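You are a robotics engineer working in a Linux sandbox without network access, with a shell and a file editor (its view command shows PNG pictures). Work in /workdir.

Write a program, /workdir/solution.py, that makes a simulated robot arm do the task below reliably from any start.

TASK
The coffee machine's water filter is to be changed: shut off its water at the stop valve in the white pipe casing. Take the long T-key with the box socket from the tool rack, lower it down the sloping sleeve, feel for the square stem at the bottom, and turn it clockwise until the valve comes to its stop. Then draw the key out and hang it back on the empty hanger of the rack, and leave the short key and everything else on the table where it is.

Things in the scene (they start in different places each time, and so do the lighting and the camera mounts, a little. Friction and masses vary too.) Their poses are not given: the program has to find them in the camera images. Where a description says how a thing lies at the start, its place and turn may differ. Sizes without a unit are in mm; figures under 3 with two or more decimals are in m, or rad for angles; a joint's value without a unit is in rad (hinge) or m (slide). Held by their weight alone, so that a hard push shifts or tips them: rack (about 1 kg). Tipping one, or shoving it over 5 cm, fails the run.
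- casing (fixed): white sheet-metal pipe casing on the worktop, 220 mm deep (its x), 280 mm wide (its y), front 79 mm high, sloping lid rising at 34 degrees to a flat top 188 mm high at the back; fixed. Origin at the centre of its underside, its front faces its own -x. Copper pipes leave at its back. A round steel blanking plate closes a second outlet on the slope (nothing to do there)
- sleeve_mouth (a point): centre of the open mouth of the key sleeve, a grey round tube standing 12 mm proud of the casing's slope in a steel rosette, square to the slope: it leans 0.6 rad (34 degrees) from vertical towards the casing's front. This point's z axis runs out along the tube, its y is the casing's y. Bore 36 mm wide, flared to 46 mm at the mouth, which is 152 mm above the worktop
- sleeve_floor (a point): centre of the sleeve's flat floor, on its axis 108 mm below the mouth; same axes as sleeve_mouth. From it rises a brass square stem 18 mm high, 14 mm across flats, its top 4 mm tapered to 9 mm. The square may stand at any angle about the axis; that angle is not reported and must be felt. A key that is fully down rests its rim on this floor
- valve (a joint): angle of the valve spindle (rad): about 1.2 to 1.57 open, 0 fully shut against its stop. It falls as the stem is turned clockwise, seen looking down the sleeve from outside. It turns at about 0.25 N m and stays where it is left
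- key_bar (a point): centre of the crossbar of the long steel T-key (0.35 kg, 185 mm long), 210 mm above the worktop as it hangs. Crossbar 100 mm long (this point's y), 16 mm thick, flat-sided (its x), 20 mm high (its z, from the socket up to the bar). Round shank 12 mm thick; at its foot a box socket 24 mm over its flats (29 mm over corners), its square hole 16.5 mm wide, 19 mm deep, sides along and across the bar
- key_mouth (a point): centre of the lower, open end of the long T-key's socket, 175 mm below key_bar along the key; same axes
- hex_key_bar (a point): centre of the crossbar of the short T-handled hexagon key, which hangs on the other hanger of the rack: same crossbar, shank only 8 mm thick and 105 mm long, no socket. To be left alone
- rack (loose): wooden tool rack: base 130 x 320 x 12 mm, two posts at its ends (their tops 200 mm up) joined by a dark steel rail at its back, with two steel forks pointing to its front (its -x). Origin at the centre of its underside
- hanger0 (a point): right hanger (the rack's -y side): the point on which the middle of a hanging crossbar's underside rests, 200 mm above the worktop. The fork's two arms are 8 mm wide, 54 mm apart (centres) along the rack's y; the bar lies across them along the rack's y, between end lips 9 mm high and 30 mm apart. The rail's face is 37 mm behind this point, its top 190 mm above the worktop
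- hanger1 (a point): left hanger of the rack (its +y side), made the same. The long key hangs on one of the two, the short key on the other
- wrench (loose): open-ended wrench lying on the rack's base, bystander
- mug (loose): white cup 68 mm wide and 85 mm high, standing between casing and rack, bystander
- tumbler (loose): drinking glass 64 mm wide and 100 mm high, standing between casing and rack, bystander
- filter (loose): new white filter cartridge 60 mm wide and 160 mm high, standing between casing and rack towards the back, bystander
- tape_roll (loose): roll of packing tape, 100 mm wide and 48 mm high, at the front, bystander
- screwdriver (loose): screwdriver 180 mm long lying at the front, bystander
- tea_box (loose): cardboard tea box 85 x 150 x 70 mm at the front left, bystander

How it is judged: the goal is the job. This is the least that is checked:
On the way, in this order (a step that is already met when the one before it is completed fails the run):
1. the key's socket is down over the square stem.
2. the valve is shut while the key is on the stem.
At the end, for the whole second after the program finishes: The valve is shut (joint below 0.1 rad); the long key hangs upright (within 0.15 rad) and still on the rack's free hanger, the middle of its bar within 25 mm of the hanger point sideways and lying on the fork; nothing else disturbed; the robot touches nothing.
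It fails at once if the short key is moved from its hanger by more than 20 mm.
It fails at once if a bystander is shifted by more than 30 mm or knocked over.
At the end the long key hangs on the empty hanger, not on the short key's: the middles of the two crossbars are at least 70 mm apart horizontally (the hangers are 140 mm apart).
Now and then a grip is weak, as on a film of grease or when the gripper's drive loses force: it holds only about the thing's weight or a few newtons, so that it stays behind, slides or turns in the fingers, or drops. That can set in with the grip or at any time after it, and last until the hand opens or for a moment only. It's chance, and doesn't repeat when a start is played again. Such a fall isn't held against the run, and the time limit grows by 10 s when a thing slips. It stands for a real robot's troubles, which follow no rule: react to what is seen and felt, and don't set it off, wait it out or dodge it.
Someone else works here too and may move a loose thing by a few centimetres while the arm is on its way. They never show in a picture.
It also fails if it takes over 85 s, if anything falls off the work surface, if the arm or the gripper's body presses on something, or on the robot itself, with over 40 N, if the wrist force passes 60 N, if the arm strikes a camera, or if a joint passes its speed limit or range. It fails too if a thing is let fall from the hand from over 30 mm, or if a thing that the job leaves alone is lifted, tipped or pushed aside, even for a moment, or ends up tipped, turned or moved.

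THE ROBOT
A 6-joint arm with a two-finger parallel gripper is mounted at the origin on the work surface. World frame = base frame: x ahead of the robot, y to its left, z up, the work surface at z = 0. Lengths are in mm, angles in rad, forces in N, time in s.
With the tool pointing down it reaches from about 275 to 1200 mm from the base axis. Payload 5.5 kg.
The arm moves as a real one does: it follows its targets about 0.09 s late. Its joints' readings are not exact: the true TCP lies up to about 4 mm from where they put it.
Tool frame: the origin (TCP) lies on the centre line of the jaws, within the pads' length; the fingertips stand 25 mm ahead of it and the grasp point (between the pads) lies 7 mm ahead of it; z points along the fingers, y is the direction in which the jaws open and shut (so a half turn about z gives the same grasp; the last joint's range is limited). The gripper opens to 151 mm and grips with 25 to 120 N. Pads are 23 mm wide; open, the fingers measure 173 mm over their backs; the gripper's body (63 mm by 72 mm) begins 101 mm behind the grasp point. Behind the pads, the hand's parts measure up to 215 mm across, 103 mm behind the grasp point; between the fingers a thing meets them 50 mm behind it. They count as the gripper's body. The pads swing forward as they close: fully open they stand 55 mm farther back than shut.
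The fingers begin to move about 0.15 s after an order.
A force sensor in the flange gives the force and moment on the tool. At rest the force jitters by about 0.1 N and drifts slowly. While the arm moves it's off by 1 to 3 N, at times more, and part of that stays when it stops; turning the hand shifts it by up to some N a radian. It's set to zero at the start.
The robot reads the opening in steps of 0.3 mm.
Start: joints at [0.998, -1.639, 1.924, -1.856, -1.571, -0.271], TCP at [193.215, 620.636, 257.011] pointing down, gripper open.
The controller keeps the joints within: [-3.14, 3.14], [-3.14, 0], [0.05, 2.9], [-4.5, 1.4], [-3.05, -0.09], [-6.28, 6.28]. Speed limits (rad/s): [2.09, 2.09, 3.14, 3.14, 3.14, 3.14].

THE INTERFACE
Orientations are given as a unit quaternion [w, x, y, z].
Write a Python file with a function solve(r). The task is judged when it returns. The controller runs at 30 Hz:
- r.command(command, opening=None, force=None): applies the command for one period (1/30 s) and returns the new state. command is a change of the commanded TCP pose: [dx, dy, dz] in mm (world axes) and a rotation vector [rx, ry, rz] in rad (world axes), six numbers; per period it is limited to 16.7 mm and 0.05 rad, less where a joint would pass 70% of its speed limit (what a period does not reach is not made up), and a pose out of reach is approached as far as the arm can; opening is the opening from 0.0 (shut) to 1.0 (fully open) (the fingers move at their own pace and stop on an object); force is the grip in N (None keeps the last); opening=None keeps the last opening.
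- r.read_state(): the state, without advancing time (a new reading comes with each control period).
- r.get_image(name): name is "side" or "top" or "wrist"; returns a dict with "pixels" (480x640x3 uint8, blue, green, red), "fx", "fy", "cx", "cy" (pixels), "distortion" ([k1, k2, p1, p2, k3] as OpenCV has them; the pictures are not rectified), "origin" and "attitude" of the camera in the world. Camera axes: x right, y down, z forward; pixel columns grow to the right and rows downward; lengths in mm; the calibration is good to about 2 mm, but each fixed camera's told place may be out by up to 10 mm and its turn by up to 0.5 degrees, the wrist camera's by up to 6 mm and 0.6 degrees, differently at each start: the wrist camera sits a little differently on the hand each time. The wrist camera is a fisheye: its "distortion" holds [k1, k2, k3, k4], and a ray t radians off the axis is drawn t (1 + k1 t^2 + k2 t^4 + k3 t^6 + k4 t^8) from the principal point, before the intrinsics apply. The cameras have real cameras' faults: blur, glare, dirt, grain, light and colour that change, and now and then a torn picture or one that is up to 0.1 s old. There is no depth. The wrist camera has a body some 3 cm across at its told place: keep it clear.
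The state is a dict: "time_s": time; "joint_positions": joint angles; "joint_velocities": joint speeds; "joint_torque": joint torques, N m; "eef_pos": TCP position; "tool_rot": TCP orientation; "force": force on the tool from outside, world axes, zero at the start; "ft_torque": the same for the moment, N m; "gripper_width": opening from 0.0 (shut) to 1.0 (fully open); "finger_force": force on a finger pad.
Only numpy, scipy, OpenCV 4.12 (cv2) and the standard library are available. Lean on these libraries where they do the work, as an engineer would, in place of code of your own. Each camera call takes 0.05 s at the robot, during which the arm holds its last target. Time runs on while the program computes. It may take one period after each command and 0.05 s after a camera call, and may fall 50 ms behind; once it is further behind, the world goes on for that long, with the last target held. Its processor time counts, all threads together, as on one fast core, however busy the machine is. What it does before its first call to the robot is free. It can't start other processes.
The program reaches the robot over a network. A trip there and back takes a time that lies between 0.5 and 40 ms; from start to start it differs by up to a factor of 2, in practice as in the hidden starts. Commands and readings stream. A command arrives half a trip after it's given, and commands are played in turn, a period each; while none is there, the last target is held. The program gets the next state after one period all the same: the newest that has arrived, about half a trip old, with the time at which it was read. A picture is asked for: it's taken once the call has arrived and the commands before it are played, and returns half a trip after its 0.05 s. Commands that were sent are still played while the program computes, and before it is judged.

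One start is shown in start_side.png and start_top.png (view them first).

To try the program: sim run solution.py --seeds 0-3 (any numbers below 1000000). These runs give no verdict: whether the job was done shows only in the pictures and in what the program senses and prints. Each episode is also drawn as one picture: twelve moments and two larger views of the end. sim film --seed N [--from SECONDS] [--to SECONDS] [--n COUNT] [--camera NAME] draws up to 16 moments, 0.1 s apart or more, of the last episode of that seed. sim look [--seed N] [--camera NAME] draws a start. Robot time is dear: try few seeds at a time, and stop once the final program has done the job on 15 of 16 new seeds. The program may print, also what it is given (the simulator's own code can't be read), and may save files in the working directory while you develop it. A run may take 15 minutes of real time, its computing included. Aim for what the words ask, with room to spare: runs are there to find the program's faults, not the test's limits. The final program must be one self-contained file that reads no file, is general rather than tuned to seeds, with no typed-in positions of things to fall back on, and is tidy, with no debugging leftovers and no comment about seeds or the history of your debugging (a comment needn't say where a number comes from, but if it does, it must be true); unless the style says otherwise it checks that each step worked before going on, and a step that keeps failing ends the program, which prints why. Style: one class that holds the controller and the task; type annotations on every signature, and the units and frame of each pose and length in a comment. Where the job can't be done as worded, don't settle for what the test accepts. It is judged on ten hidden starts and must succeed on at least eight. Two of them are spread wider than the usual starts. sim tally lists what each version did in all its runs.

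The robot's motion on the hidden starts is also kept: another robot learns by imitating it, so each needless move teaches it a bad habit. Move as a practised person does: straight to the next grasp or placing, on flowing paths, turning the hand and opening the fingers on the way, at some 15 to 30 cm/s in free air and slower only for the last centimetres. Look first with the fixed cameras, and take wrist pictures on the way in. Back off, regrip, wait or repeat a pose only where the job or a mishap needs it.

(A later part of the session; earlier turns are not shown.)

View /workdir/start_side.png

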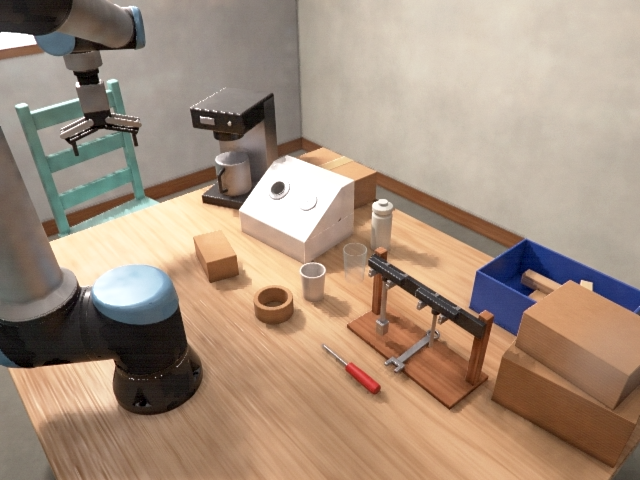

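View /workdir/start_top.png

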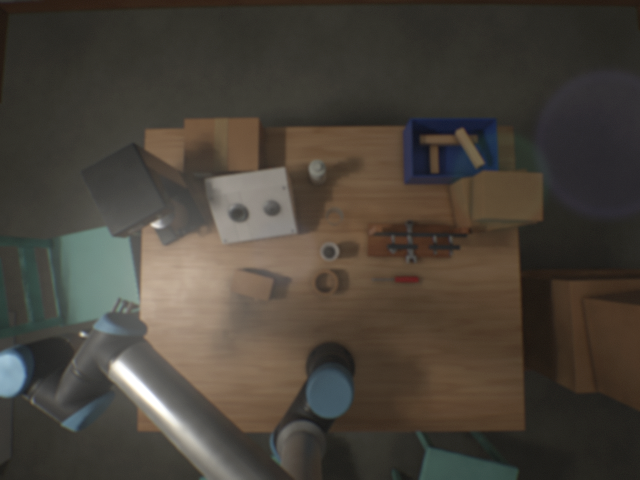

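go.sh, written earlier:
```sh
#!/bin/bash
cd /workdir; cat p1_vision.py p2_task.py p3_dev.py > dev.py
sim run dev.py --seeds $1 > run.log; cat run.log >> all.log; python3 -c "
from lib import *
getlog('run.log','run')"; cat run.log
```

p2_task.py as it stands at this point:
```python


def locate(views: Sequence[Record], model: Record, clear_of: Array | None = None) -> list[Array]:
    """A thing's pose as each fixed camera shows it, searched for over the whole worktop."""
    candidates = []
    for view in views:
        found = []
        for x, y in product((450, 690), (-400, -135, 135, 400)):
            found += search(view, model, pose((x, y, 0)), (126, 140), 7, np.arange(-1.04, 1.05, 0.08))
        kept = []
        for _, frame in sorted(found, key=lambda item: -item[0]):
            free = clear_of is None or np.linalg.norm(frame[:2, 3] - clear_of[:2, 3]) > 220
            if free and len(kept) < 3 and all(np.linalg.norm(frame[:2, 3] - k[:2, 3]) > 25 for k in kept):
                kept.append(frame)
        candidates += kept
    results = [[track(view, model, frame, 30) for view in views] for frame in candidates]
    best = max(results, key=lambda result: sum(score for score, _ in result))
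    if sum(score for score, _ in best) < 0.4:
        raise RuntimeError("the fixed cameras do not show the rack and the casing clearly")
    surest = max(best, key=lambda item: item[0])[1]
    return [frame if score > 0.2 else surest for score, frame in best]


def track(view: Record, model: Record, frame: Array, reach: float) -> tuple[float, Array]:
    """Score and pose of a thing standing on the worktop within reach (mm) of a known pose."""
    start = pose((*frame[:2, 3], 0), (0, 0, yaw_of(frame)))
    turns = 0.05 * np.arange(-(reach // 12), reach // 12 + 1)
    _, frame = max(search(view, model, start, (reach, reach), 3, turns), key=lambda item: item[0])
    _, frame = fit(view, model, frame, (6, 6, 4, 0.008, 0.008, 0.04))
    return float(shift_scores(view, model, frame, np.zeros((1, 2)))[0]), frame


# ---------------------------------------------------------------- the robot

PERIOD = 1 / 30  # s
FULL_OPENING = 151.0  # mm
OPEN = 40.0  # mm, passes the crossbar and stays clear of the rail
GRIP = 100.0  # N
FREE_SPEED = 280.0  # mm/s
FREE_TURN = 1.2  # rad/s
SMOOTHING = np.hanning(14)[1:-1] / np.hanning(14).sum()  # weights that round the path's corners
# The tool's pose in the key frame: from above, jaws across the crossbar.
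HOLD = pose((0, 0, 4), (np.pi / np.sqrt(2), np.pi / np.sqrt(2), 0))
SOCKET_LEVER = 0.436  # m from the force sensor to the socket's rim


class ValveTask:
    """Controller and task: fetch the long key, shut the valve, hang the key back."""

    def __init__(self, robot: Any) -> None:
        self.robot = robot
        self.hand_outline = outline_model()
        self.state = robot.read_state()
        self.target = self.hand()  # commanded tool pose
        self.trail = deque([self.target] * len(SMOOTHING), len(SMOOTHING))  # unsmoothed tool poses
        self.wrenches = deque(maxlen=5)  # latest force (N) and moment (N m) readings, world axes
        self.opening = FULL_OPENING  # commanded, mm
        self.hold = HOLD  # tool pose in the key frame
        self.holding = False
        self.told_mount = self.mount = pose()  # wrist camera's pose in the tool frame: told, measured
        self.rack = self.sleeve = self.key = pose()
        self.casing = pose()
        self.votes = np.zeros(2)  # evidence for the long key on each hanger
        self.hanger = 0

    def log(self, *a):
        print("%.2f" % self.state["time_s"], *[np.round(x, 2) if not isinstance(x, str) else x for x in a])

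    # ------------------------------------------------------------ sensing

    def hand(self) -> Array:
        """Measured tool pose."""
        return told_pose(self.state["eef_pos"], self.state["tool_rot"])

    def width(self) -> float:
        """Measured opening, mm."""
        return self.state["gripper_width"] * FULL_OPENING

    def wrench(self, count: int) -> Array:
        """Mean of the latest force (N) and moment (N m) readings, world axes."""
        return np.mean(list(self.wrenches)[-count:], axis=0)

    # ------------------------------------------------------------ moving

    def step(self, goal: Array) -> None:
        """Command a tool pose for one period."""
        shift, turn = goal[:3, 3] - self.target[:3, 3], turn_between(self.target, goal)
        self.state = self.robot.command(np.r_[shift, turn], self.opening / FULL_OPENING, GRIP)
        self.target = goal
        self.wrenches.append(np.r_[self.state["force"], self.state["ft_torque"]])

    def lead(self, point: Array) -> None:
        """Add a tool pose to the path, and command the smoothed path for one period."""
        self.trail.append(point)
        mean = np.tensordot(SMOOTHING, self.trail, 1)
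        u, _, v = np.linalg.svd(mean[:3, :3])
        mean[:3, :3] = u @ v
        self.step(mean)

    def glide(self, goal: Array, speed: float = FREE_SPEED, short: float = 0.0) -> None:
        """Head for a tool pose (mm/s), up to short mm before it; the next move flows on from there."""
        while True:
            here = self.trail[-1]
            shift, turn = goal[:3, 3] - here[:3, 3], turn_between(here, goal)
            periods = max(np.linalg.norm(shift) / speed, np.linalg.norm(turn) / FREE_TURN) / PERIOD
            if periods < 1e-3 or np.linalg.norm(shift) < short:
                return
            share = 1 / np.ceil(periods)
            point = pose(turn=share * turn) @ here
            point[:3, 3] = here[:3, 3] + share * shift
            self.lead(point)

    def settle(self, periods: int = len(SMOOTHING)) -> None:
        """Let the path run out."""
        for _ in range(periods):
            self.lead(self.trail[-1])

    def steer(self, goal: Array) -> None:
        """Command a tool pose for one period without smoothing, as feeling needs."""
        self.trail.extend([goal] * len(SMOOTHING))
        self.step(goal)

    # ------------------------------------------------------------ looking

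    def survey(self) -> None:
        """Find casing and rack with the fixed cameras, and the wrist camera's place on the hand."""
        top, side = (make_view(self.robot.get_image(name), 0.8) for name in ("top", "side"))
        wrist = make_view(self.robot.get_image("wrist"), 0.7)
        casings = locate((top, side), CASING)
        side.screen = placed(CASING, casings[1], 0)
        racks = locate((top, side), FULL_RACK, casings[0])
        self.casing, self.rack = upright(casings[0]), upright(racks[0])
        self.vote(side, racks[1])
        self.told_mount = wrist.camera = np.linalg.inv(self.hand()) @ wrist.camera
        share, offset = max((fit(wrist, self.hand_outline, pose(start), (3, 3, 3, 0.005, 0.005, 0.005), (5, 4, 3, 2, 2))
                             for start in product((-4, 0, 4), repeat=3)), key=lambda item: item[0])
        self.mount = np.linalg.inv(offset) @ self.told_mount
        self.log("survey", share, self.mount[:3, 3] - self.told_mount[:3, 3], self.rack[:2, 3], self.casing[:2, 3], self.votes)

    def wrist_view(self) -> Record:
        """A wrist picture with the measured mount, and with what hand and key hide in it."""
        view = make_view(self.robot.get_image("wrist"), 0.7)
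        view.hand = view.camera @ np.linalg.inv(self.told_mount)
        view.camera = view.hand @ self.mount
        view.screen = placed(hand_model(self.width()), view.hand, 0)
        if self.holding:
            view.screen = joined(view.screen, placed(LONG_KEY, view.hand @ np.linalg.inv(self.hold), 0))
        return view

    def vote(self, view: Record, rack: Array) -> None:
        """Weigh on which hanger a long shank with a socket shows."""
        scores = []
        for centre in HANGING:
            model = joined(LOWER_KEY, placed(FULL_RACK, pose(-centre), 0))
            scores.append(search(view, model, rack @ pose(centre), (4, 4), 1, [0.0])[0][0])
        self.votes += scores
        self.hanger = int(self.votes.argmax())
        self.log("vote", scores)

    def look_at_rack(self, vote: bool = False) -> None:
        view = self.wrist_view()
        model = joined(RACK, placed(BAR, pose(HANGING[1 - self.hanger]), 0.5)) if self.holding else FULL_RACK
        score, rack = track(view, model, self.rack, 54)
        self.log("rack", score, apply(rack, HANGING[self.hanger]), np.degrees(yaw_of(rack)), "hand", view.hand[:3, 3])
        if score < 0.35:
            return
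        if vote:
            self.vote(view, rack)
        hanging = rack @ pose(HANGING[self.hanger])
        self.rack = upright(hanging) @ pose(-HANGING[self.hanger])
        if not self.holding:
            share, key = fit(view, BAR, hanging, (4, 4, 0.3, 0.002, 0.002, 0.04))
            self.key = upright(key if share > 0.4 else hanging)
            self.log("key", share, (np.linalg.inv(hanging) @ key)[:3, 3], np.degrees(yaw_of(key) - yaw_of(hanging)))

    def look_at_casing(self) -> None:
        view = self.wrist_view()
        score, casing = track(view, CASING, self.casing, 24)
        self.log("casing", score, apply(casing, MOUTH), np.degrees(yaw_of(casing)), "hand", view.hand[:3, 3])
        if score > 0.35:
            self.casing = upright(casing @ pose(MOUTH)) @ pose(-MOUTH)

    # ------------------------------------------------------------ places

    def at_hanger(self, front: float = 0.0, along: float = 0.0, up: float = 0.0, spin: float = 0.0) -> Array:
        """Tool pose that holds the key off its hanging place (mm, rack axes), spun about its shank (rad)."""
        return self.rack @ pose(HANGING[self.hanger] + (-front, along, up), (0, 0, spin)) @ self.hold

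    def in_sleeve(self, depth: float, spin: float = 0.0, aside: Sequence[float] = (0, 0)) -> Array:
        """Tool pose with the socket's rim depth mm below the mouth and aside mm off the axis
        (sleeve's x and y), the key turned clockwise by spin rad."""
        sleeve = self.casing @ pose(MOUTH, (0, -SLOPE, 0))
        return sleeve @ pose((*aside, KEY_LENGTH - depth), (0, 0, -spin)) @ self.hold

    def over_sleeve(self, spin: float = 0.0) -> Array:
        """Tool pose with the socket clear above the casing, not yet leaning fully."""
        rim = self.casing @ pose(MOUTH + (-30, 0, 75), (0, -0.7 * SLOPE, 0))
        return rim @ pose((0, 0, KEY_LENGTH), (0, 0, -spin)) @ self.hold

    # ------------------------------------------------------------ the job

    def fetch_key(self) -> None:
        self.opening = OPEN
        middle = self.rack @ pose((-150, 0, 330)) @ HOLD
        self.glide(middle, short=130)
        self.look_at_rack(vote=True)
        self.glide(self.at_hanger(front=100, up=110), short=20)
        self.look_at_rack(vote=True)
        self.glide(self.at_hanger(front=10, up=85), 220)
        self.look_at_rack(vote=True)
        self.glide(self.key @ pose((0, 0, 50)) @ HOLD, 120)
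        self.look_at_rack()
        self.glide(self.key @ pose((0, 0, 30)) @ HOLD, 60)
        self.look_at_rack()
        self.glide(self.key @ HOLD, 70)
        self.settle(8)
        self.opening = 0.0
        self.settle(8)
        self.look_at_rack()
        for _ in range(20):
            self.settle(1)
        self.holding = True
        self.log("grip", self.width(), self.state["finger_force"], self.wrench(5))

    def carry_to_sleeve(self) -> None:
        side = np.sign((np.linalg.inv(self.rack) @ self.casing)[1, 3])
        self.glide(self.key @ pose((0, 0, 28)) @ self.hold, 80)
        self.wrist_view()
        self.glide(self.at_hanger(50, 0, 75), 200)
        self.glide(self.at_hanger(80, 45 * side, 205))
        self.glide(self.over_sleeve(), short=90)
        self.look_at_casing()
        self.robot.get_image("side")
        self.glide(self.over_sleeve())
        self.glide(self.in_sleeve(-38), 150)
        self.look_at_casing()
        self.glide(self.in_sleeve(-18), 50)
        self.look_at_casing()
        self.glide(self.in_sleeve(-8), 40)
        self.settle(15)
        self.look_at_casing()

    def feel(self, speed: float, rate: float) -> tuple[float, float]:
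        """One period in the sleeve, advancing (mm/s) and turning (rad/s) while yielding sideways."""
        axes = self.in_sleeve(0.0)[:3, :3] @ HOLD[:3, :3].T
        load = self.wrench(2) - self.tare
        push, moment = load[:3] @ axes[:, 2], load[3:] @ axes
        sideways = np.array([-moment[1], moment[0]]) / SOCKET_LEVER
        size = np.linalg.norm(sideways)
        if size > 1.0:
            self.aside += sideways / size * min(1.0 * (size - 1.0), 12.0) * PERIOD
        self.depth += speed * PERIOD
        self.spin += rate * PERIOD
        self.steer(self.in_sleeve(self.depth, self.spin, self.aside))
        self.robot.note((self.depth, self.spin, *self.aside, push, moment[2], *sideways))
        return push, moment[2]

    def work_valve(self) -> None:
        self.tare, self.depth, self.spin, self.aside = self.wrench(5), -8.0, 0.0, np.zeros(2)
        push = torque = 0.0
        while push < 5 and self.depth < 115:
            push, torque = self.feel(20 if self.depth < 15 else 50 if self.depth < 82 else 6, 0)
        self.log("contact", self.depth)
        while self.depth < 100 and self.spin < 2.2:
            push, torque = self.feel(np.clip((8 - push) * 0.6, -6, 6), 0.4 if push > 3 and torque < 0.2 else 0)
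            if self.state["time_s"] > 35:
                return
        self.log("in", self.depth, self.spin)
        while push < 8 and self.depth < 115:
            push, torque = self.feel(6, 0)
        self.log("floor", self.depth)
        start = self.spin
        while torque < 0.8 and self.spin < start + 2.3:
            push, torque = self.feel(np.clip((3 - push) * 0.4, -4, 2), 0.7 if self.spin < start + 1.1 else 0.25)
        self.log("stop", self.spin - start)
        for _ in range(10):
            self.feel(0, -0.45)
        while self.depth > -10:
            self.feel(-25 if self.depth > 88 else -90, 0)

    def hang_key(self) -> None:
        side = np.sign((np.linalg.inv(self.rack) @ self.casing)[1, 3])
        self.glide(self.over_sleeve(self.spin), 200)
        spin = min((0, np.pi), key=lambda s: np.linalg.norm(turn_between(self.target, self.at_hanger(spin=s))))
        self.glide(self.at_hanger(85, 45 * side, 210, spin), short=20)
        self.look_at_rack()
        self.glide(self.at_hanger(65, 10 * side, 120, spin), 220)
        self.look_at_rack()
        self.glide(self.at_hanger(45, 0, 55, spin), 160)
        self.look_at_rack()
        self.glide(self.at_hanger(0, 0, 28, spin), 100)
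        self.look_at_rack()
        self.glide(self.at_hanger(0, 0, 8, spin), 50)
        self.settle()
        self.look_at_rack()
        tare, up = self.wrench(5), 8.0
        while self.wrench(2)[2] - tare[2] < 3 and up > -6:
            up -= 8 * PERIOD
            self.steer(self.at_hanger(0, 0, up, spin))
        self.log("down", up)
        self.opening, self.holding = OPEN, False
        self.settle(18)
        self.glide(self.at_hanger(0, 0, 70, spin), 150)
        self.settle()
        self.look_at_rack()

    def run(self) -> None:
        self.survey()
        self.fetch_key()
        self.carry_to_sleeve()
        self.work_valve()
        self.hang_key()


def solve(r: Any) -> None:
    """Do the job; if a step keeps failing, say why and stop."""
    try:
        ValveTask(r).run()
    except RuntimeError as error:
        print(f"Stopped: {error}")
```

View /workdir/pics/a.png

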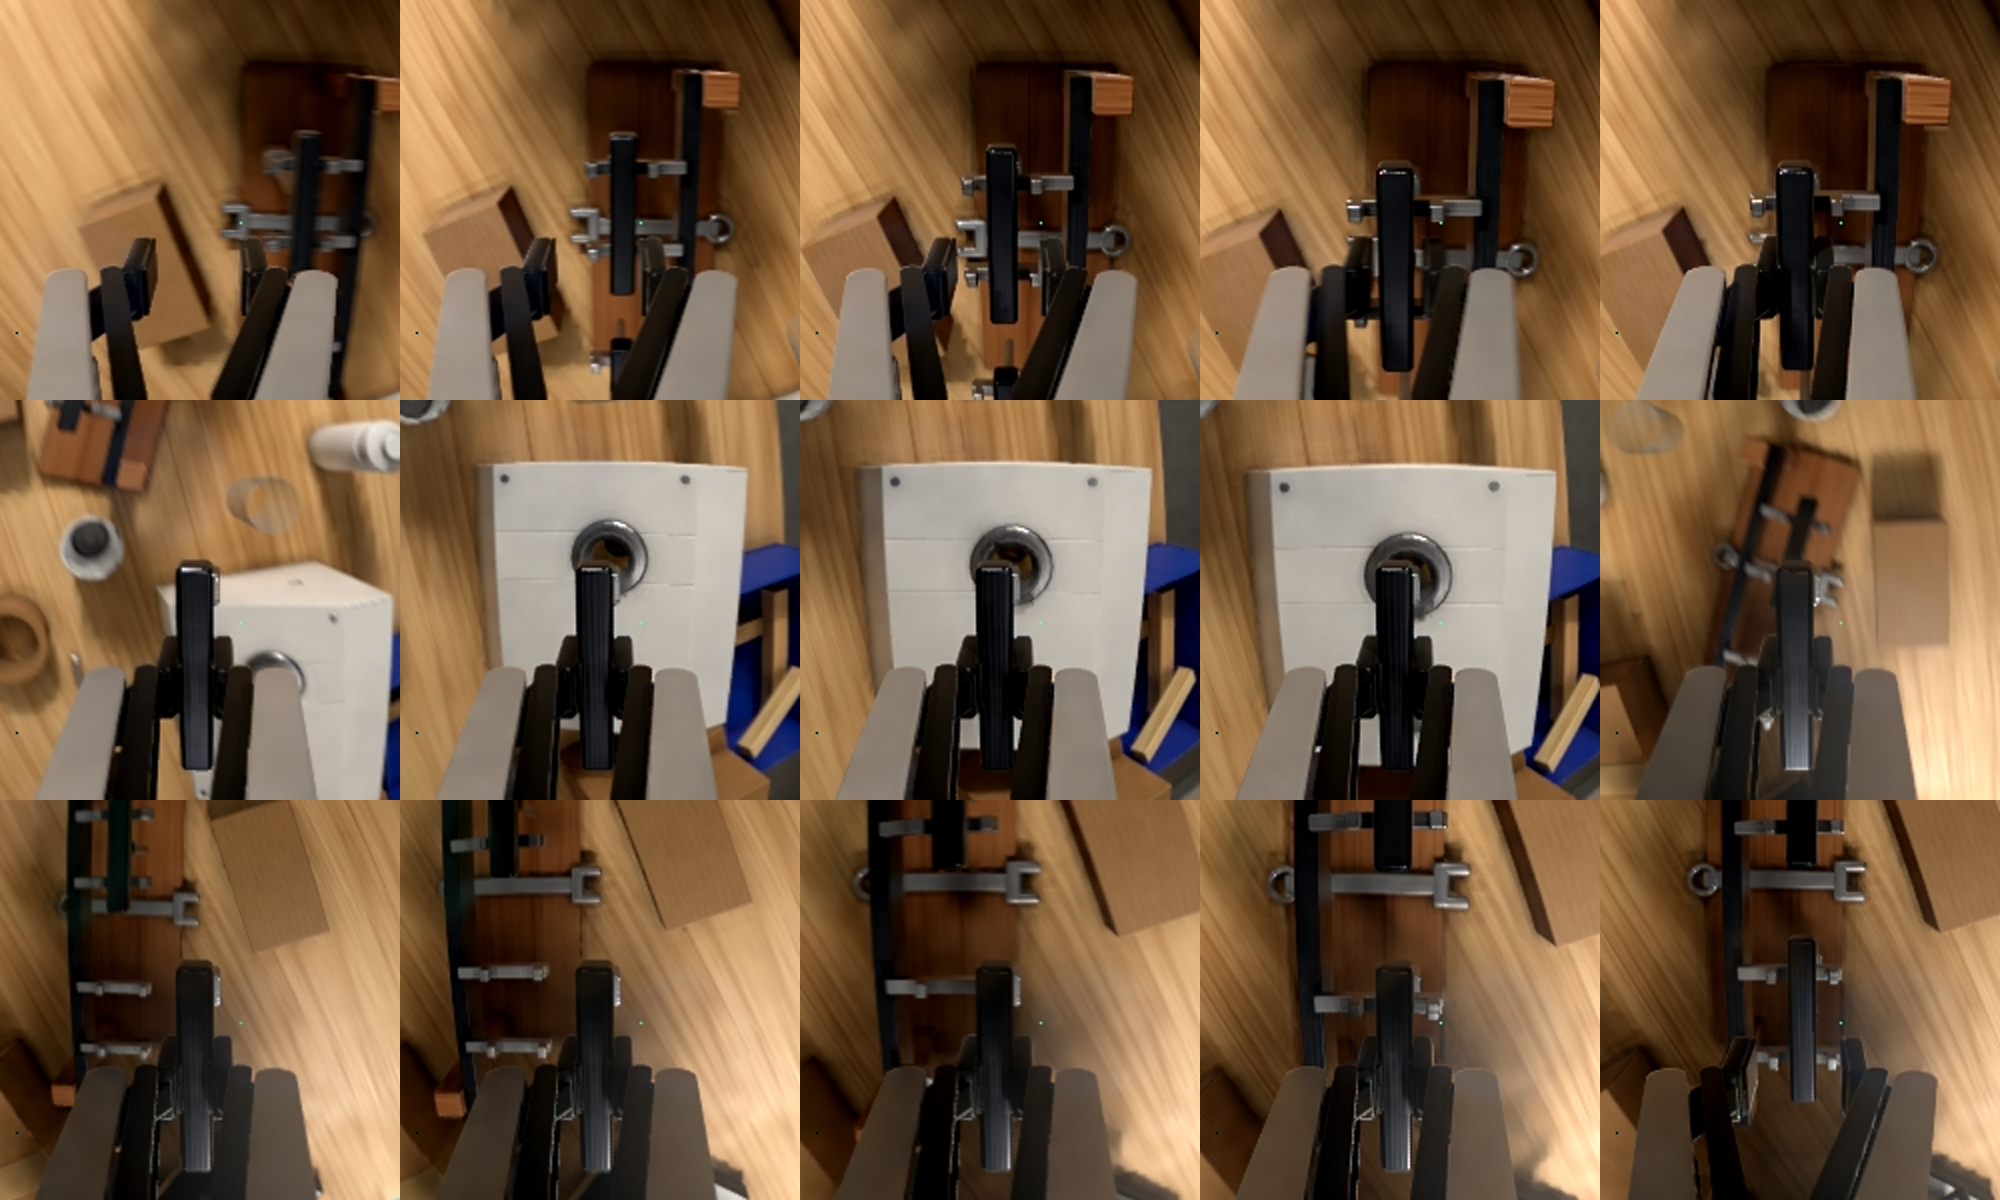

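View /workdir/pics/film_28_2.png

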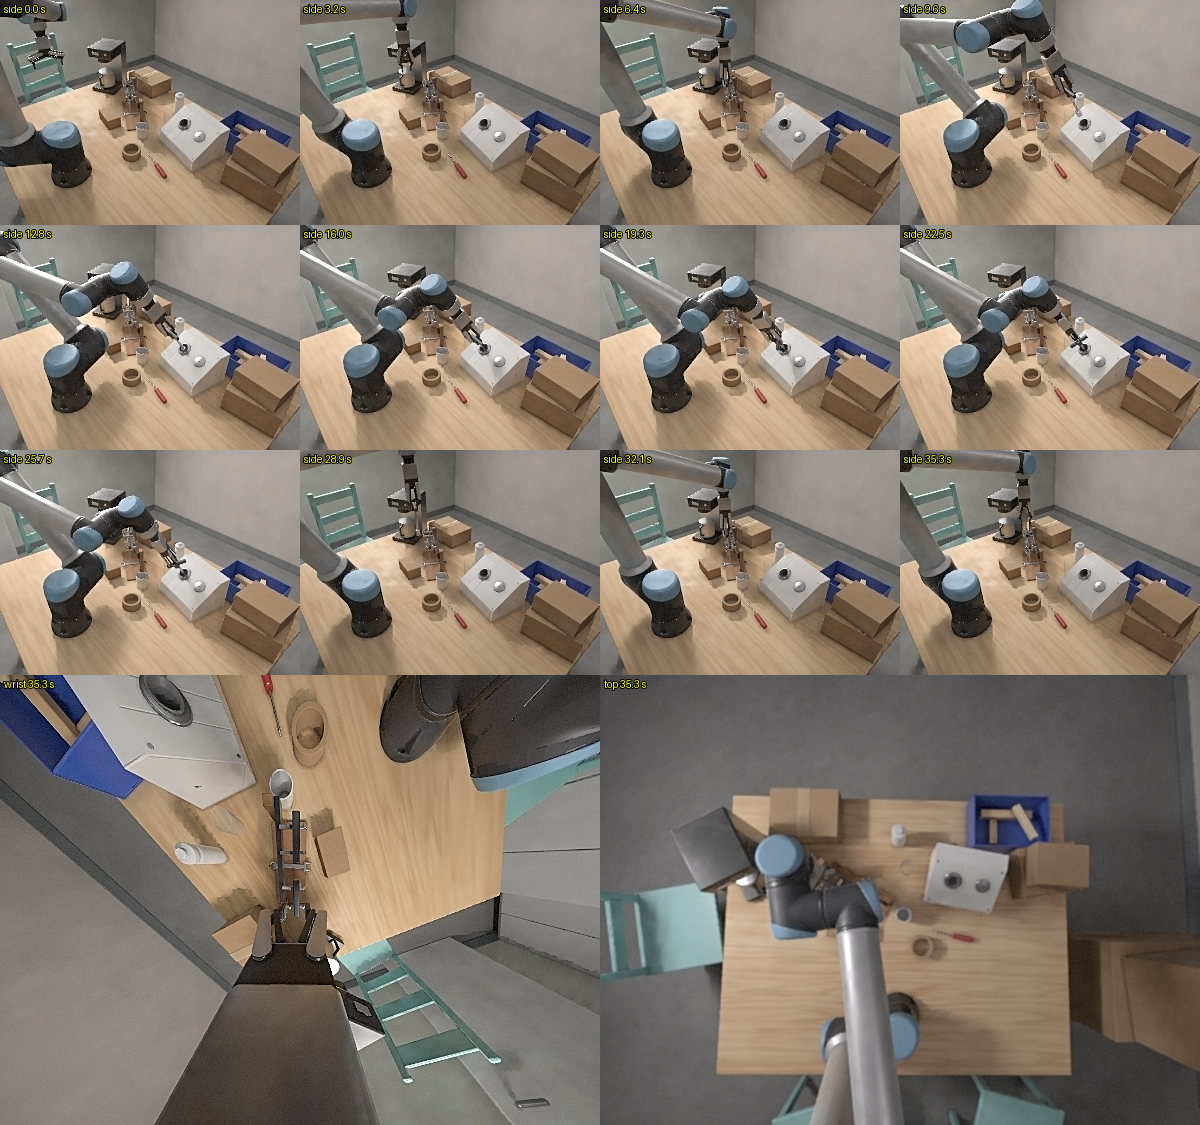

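```bash
cd /workdir; python3 - <<'E'
t=open('p2_task.py').read()
a=t.index("    def work_valve");b=t.index("    def hang_key")
t=t[:a]+'''    def work_valve(self) -> None:
        self.depth = KEY_LENGTH - (np.linalg.inv(self.casing @ pose(MOUTH, (0, -SLOPE, 0))) @ self.target @ np.linalg.inv(self.hold))[2, 3]
        self.tare, self.spin, self.aside = self.wrench(4), 0.0, np.zeros(2)
        push = torque = 0.0
        while push < 4 and self.depth < 97:
            push, torque = self.feel(np.interp(self.depth, (-15, -4, 3, 15, 68, 88), (35, 12, 12, 90, 90, 7)), 0)
        self.log("contact", self.depth)
        rate = 0.0
        while self.depth < 97 and self.spin < 2.2:
            rate += 0.4 * (0.7 * np.clip((push - 1) / 2.5, 0, 1) - rate)
            push, torque = self.feel(np.interp(push, (1, 3, 7, 25), (5, 1.4, 0, -6)), rate)
            if self.state["time_s"] > 35:
                return
        self.log("in", self.depth, self.spin)
        while (push < 4 or self.depth < 103 and push < 15) and self.depth < 113:
            push, torque = self.feel(np.interp(self.depth, (97, 99, 102, 105), (8, 16, 16, 6)), 0)
        self.log("floor", self.depth)
        start, floor, rate = self.spin, self.depth - 1.3, 0.0
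        turned = []
        while self.spin < start + 2.3:
            gone = self.spin - turned[0][0] if turned else 0
            rate = min(rate + 0.15, np.interp(gone, (0.9, 1.15), (0.9, 0.45)))
            push, torque = self.feel(-8 if self.depth > floor else -2 if push > 8 else 0, rate)
            if turned or torque > 0.13:
                turned.append((self.spin, torque))
            running = [q for s, q in turned if 0.15 < self.spin - s < 0.6]
            if torque > 0.55 or gone > 0.5 and torque > np.median(running) + 0.12:
                break
        self.log("stop", self.spin - start, gone, torque)
        for _ in range(10):
            self.feel(0, -0.75)
        self.wrist_view()
        while self.depth > -10:
            self.feel(np.interp(self.depth, (75, 90, 100, 108), (-130, -50, -40, -15)), 0)

'''+t[b:]
t=t.replace("""        self.glide(self.in_sleeve(-8), 40)
        self.settle(15)
        self.look_at_casing()
""","""        self.glide(self.in_sleeve(-8), 40)
        self.settle(4)
""").replace('        self.robot.get_image("side")\n','')
t=t.replace("""        self.settle(8)
        self.look_at_rack()
        for _ in range(20):
            self.settle(1)
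""","""        self.settle(12)
""").replace("OPEN = 40.0","OPEN = 38.0")
t=t.replace("""        if self.holding:
            view.screen = joined(""","""        if self.holding:
            bare = Record(**{**vars(view), "screen": NOTHING})
            share, key = fit(bare, BAR, view.hand @ np.linalg.inv(self.hold), (0.5, 1, 6, 0.02, 0.005, 0.01), (6, 4, 2, 2))
            rel = self.hold @ np.linalg.inv(view.hand) @ key
            self.log("   held", share, rel[:3, 3], np.degrees(turn_between(pose(), rel)), self.width(), self.state["finger_force"])
            view.screen = joined(""")
t=t.replace("""        self.settle()
        self.look_at_rack()
        tare, up = self.wrench(5), 8.0
        while self.wrench(2)[2] - tare[2] < 3 and up > -6:
            up -= 8 * PERIOD""","""        self.settle(6)
        tare, up = self.wrench(4), self.target[2, 3] - self.at_hanger()[2, 3]
        while self.wrench(1)[2] - tare[2] < 2.5 and up > -6:
            up -= np.interp(up, (3, 10), (8, 30)) * PERIOD""").replace("self.settle(18)","self.settle(7)")
open('p2_task.py','w').write(t)
E
./go.sh 0,1,3,4 | grep -v "vote\| key \|drawn"
```

```text
seed 0: ran (26.01 s, 1.08 s of it while the program computed)
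  peaks (forces smoothed over 0.04 s; joint_speed as a share of its limit): {'wrist_N': 12.06, 'joint_speed': 0.69}
  printed:
    0.00 survey 0.88 [ 1.95 -2.17  0.03] [563.68 182.58] [ 534.51 -156.  ] [0.1  0.09]
    2.59 rack 0.44 [531.91 118.43 206.85] -3.15 hand [322.76 368.57 301.68]
    3.33 rack 0.41 [535.85 117.13 207.79] -1.96 hand [393.37 215.57 316.9 ]
    3.91 rack 0.48 [531.59 121.23 210.  ] -3.13 hand [472.67 129.51 309.27]
    4.29 rack 0.5 [533.06 121.66 207.91] -3.01 hand [522.97 118.85 291.71]
    4.77 rack 0.55 [533.53 121.34 207.98] -2.85 hand [531.92 119.74 256.52]
    5.95 grip 11.78 102.16 [-3.94  0.05  8.05  0.06  0.67  0.02]
    6.32    held 0.77 [-0.4  -0.14 -4.56] [ 0.01  0.05 -0.1 ] 11.78 101.42
    7.59    held 0.78 [-0.45 -0.22 -4.98] [-0.03  0.06 -0.01] 11.78 101.43
    7.59 casing 0.59 [ 507.25 -104.45  151.85] -10.58 hand [450.15  67.36 410.38]
    8.47    held 0.7 [-0.28 -0.08 -4.28] [-0.13  0.05 -0.09] 11.78 101.5
    8.47 casing 0.62 [508.23 -99.99 151.98] -10.59 hand [399.95 -83.67 372.21]
    8.98    held 0.76 [-0.3  -0.09 -4.4 ] [-0.11  0.05 -0.16] 11.78 101.56
    8.98 casing 0.62 [510.55 -99.59 150.82] -10.69 hand [391.25 -81.55 324.2 ]
    12.82 contact 94.11
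    14.69 in 97.02 0.85
    14.96 floor 100.35
    17.43 stop 1.64 1.55 -0.05
    17.76    held 0.61 [-0.57 -0.74 -4.45] [ 0.14  0.05 -0.31] 11.78 103.04
    20.01    held 0.79 [-0.45  0.26 -5.15] [ 0.05  0.03 -0.12] 11.78 102.94
    20.01 rack 0.41 [532.69 125.39 210.68] -2.88 hand [429.35   7.76 406.79]
    20.55    held 0.74 [-0.49 -0.04 -5.58] [0.03 0.05 0.01] 11.78 102.93
    20.55 rack 0.53 [533.08 123.83 211.56] -2.97 hand [453.53  88.33 382.03]
    21.06    held 0.73 [-0.44 -0.17 -5.41] [-0.03  0.05 -0.02] 11.78 102.89
    21.06 rack 0.59 [533.31 123.04 211.33] -3.05 hand [475.08 121.1  309.16]
    21.68    held 0.7 [-0.44 -0.47 -5.02] [ 0.02  0.05 -0.04] 11.78 102.89
    21.68 rack 0.58 [533.69 122.64 211.56] -2.85 hand [507.68 124.35 258.02]
    23.48 down -3.1
    24.62 rack 0.51 [533.98 123.31 209.94] -2.82 hand [533.78 122.16 285.41]
    KEY 402600
seed 1: ran (27.36 s, 1.1 s of it while the program computed)
  peaks (forces smoothed over 0.04 s; joint_speed as a share of its limit): {'wrist_N': 16.64, 'joint_speed': 0.51}
  printed:
    0.00 survey 0.78 [ 0.9   4.15 -0.84] [ 573.07 -262.32] [516.12 189.67] [-0.14  0.33]
    3.91 rack 0.34 [ 581.53 -200.86  206.9 ] -28.59 hand [382.95   3.87 314.45]
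    4.32 rack 0.35 [ 581.77 -200.61  207.1 ] -29.63 hand [420.81 -77.11 321.14]
    4.92 rack 0.62 [ 581.17 -199.37  213.47] -29.08 hand [ 517.75 -149.25  311.25]
    5.34 rack 0.59 [ 582.96 -200.35  207.28] -30.4 hand [ 570.48 -184.01  290.75]
    5.89 rack 0.6 [ 583.54 -200.16  208.21] -30.2 hand [ 581.06 -201.27  256.07]
    7.07 grip 11.78 102.4 [-2.2   0.55  8.18  0.43  0.55  0.01]
    7.43    held 0.48 [-0.31 -0.22 -2.97] [0.17 0.04 0.1 ] 11.78 101.5
    9.44    held 0.49 [-0.13  0.42 -7.28] [0.2  0.   0.08] 10.37 109.56
    9.44 casing 0.73 [480.97 219.03 154.84] 12.19 hand [446.84  70.85 402.32]
    10.22    held 0.47 [ 0.19  0.14 -3.29] [0.01 0.03 0.06] 10.37 109.63
    10.22 casing 0.71 [481.67 218.02 150.99] 11.94 hand [372.61 195.64 369.69]
    10.80    held 0.49 [-0.08  0.54 -7.13] [ 0.22 -0.01  0.08] 10.37 109.63
    10.80 casing 0.75 [483.16 218.44 148.98] 12.03 hand [365.49 193.78 325.31]
    14.35 contact 91.99
    15.48 in 97.07 0.09
    16.18 floor 105.36
    18.72 stop 1.87 1.39 0.43
    19.05    held 0.3 [ 0.16  0.01 -1.48] [-0.02  0.02  0.13] 10.37 109.49
    21.96    held 0.44 [-0.09  0.11 -7.9 ] [0.21 0.03 0.14] 10.37 109.44
    21.96 rack 0.51 [ 579.14 -198.11  211.92] -29.32 hand [493.31 -36.06 412.82]
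    22.50    held 0.47 [-0.12  0.24 -7.88] [0.1  0.03 0.06] 10.37 109.45
    22.50 rack 0.62 [ 581.58 -200.6   207.53] -29.31 hand [ 525.94 -126.03  383.36]
    23.04    held 0.47 [-0.16  0.19 -7.85] [0.13 0.02 0.02] 10.37 109.4
    23.04 rack 0.67 [ 581.72 -199.49  213.63] -29.5 hand [ 533.67 -166.55  305.39]
    23.62    held 0.44 [-0.15 -0.01 -7.87] [ 0.25  0.02 -0.01] 10.37 109.39
    23.62 rack 0.64 [ 583.07 -200.08  212.03] -29.52 hand [ 560.64 -188.25  256.24]
    24.88 down 1.71
    25.98 rack 0.58 [ 582.69 -199.43  211.3 ] -30.25 hand [ 583.24 -200.19  286.01]
    KEY 380147
seed 3: ran (32.07 s, 1.14 s of it while the program computed)
  peaks (forces smoothed over 0.04 s; joint_speed as a share of its limit): {'wrist_N': 13.69, 'joint_speed': 0.43}
  printed:
    0.00 survey 0.9 [-1.62 -0.55  0.24] [ 563.87 -265.68] [568.08 153.37] [ 0.23 -0.05]
    4.33 rack 0.48 [ 541.06 -332.67  212.19] 14.9 hand [366.53 -88.96 316.99]
    5.05 rack 0.43 [ 542.58 -333.5   212.64] 14.53 hand [ 412.51 -255.96  325.3 ]
    5.60 rack 0.52 [ 543.74 -334.29  211.31] 14.34 hand [ 473.1  -339.39  317.2 ]
    6.02 rack 0.5 [ 545.31 -334.23  210.43] 14.7 hand [ 533.52 -336.36  293.58]
    6.47 rack 0.59 [ 545.57 -334.49  209.72] 14.71 hand [ 543.82 -336.36  264.23]
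    7.68 grip 11.5 102.77 [-0.85  1.57  5.94  0.43  0.18  0.01]
    8.05    held 0.57 [-0.38 -0.45 -4.32] [ 0.19  0.05 -0.12] 11.5 101.8
    10.77    held 0.59 [-0.2  -0.11 -3.57] [0.11 0.05 0.12] 11.5 101.81
    10.77 casing 0.78 [559.58 213.79 154.18] -26.32 hand [469.95  97.05 400.9 ]
    11.62    held 0.62 [-0.26 -0.51 -4.71] [0.16 0.06 0.06] 11.5 101.87
    11.62 casing 0.79 [560.42 211.48 151.14] -26.19 hand [463.1  260.36 377.86]
    12.20    held 0.65 [-0.3 -0.8 -4. ] [ 0.17  0.06 -0.14] 11.5 101.89
    12.20 casing 0.78 [561.42 211.36 150.16] -26.1 hand [454.55 264.57 323.45]
    15.71 contact 91.99
    17.88 in 97.13 0.93
    19.14 floor 108.8
    21.94 stop 2.05 1.45 0.41
    22.27    held 0.39 [ 0.39 -0.06 -3.97] [ 0.15 -0.01  0.38] 11.5 102.48
    26.16    held 0.58 [-0.4   0.03 -5.38] [ 0.08  0.05 -0.11] 11.5 102.4
    26.16 rack 0.54 [ 542.77 -330.36  210.35] 14.35 hand [ 454.64 -221.32  417.86]
    26.70    held 0.58 [-0.39  0.1  -5.41] [ 0.    0.06 -0.03] 11.5 102.4
    26.70 rack 0.61 [ 543.77 -331.28  212.6 ] 14.5 hand [ 461.56 -309.65  390.27]
    27.22    held 0.58 [-0.47  0.24 -5.15] [ 0.01  0.06 -0.24] 11.5 102.42
    27.22 rack 0.65 [ 544.16 -332.48  213.58] 14.4 hand [ 486.13 -338.86  309.48]
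    27.82    held 0.57 [-0.45 -0.84 -3.88] [ 0.15  0.07 -0.25] 11.5 102.38
    27.82 rack 0.68 [ 544.86 -333.3   212.36] 14.69 hand [ 518.78 -338.08  260.13]
    29.54 down -2.03
    30.68 rack 0.63 [ 544.95 -332.78  212.29] 14.45 hand [ 545.05 -333.49  285.81]
    KEY 407647
seed 4: ran (40.94 s, 1.12 s of it while the program computed)
  peaks (forces smoothed over 0.04 s; joint_speed as a share of its limit): {'wrist_N': 45.44, 'joint_speed': 0.37}
  printed:
    0.00 survey 0.86 [-1.96 -0.06 -6.78] [561.1  205.77] [ 618.61 -247.51] [-0.07  0.22]
    2.72 rack 0.48 [513.13 265.58 210.91] 11.87 hand [324.51 356.81 303.18]
    3.01 rack 0.48 [513.04 265.47 210.65] 12.06 hand [348.36 309.63 311.34]
    3.59 rack 0.52 [513.81 266.11 212.95] 11.98 hand [441.2  258.04 313.9 ]
    3.98 rack 0.52 [519.7  267.65 211.03] 11.7 hand [501.33 263.52 294.59]
    4.46 rack 0.63 [516.74 266.54 210.24] 12.64 hand [516.27 266.35 259.52]
    5.67 grip 11.5 102.84 [ 0.81 -1.28  7.49 -0.13  0.72  0.01]
    6.04    held 0.71 [-0.35 -0.23 -6.07] [ 0.14  0.04 -0.08] 11.21 102.05
    8.12    held 0.67 [-0.33  0.08 -6.25] [ 0.12  0.06 -0.04] 11.21 102.04
    8.12 casing 0.54 [ 605.06 -196.8   151.69] -15.32 hand [479.85 -22.91 401.73]
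    8.95    held 0.64 [-0.4   0.03 -5.94] [ 0.11  0.05 -0.11] 11.21 102.12
    8.95 casing 0.73 [ 604.52 -193.14  150.74] -9.62 hand [ 498.14 -167.36  366.33]
    9.50    held 0.6 [-0.3  -0.11 -8.1 ] [-0.08  0.07 -0.14] 9.25 109.58
    9.50 casing 0.71 [ 605.28 -193.57  150.1 ] -9.56 hand [ 490.04 -168.59  322.4 ]
    11.18 contact 8.86
    29.95 in 97.12 0.79
    30.45 floor 103.91
    32.55 stop 1.61 1.25 0.42
    32.88    held 0.6 [ -0.23  -0.31 -11.86] [0.36 0.03 0.22] 9.25 110.03
    35.87    held 0.66 [ -0.24  -0.42 -11.79] [0.22 0.05 0.08] 9.25 109.52
    35.87 rack 0.47 [513.77 271.99 211.4 ] 11.91 hand [459.18 105.22 414.54]
    36.45    held 0.62 [ -0.27  -0.3  -11.78] [0.32 0.05 0.18] 9.25 109.52
    36.45 rack 0.52 [514.79 269.49 210.81] 11.83 hand [449.15 215.6  381.13]
    36.97    held 0.62 [ -0.21  -0.44 -11.65] [0.29 0.04 0.14] 9.25 109.53
    36.97 rack 0.57 [515.19 268.23 211.94] 11.98 hand [459.22 253.22 309.37]
    37.58    held 0.59 [ -0.25  -0.45 -10.86] [0.28 0.04 0.1 ] 9.25 109.48
    37.58 rack 0.58 [516.49 267.74 208.82] 12.02 hand [493.54 264.39 255.91]
    38.48 down 6.07
    39.54 rack 0.59 [517.55 267.92 207.46] 11.65 hand [516.69 267.81 282.78]
    KEY 382023
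4 run
```

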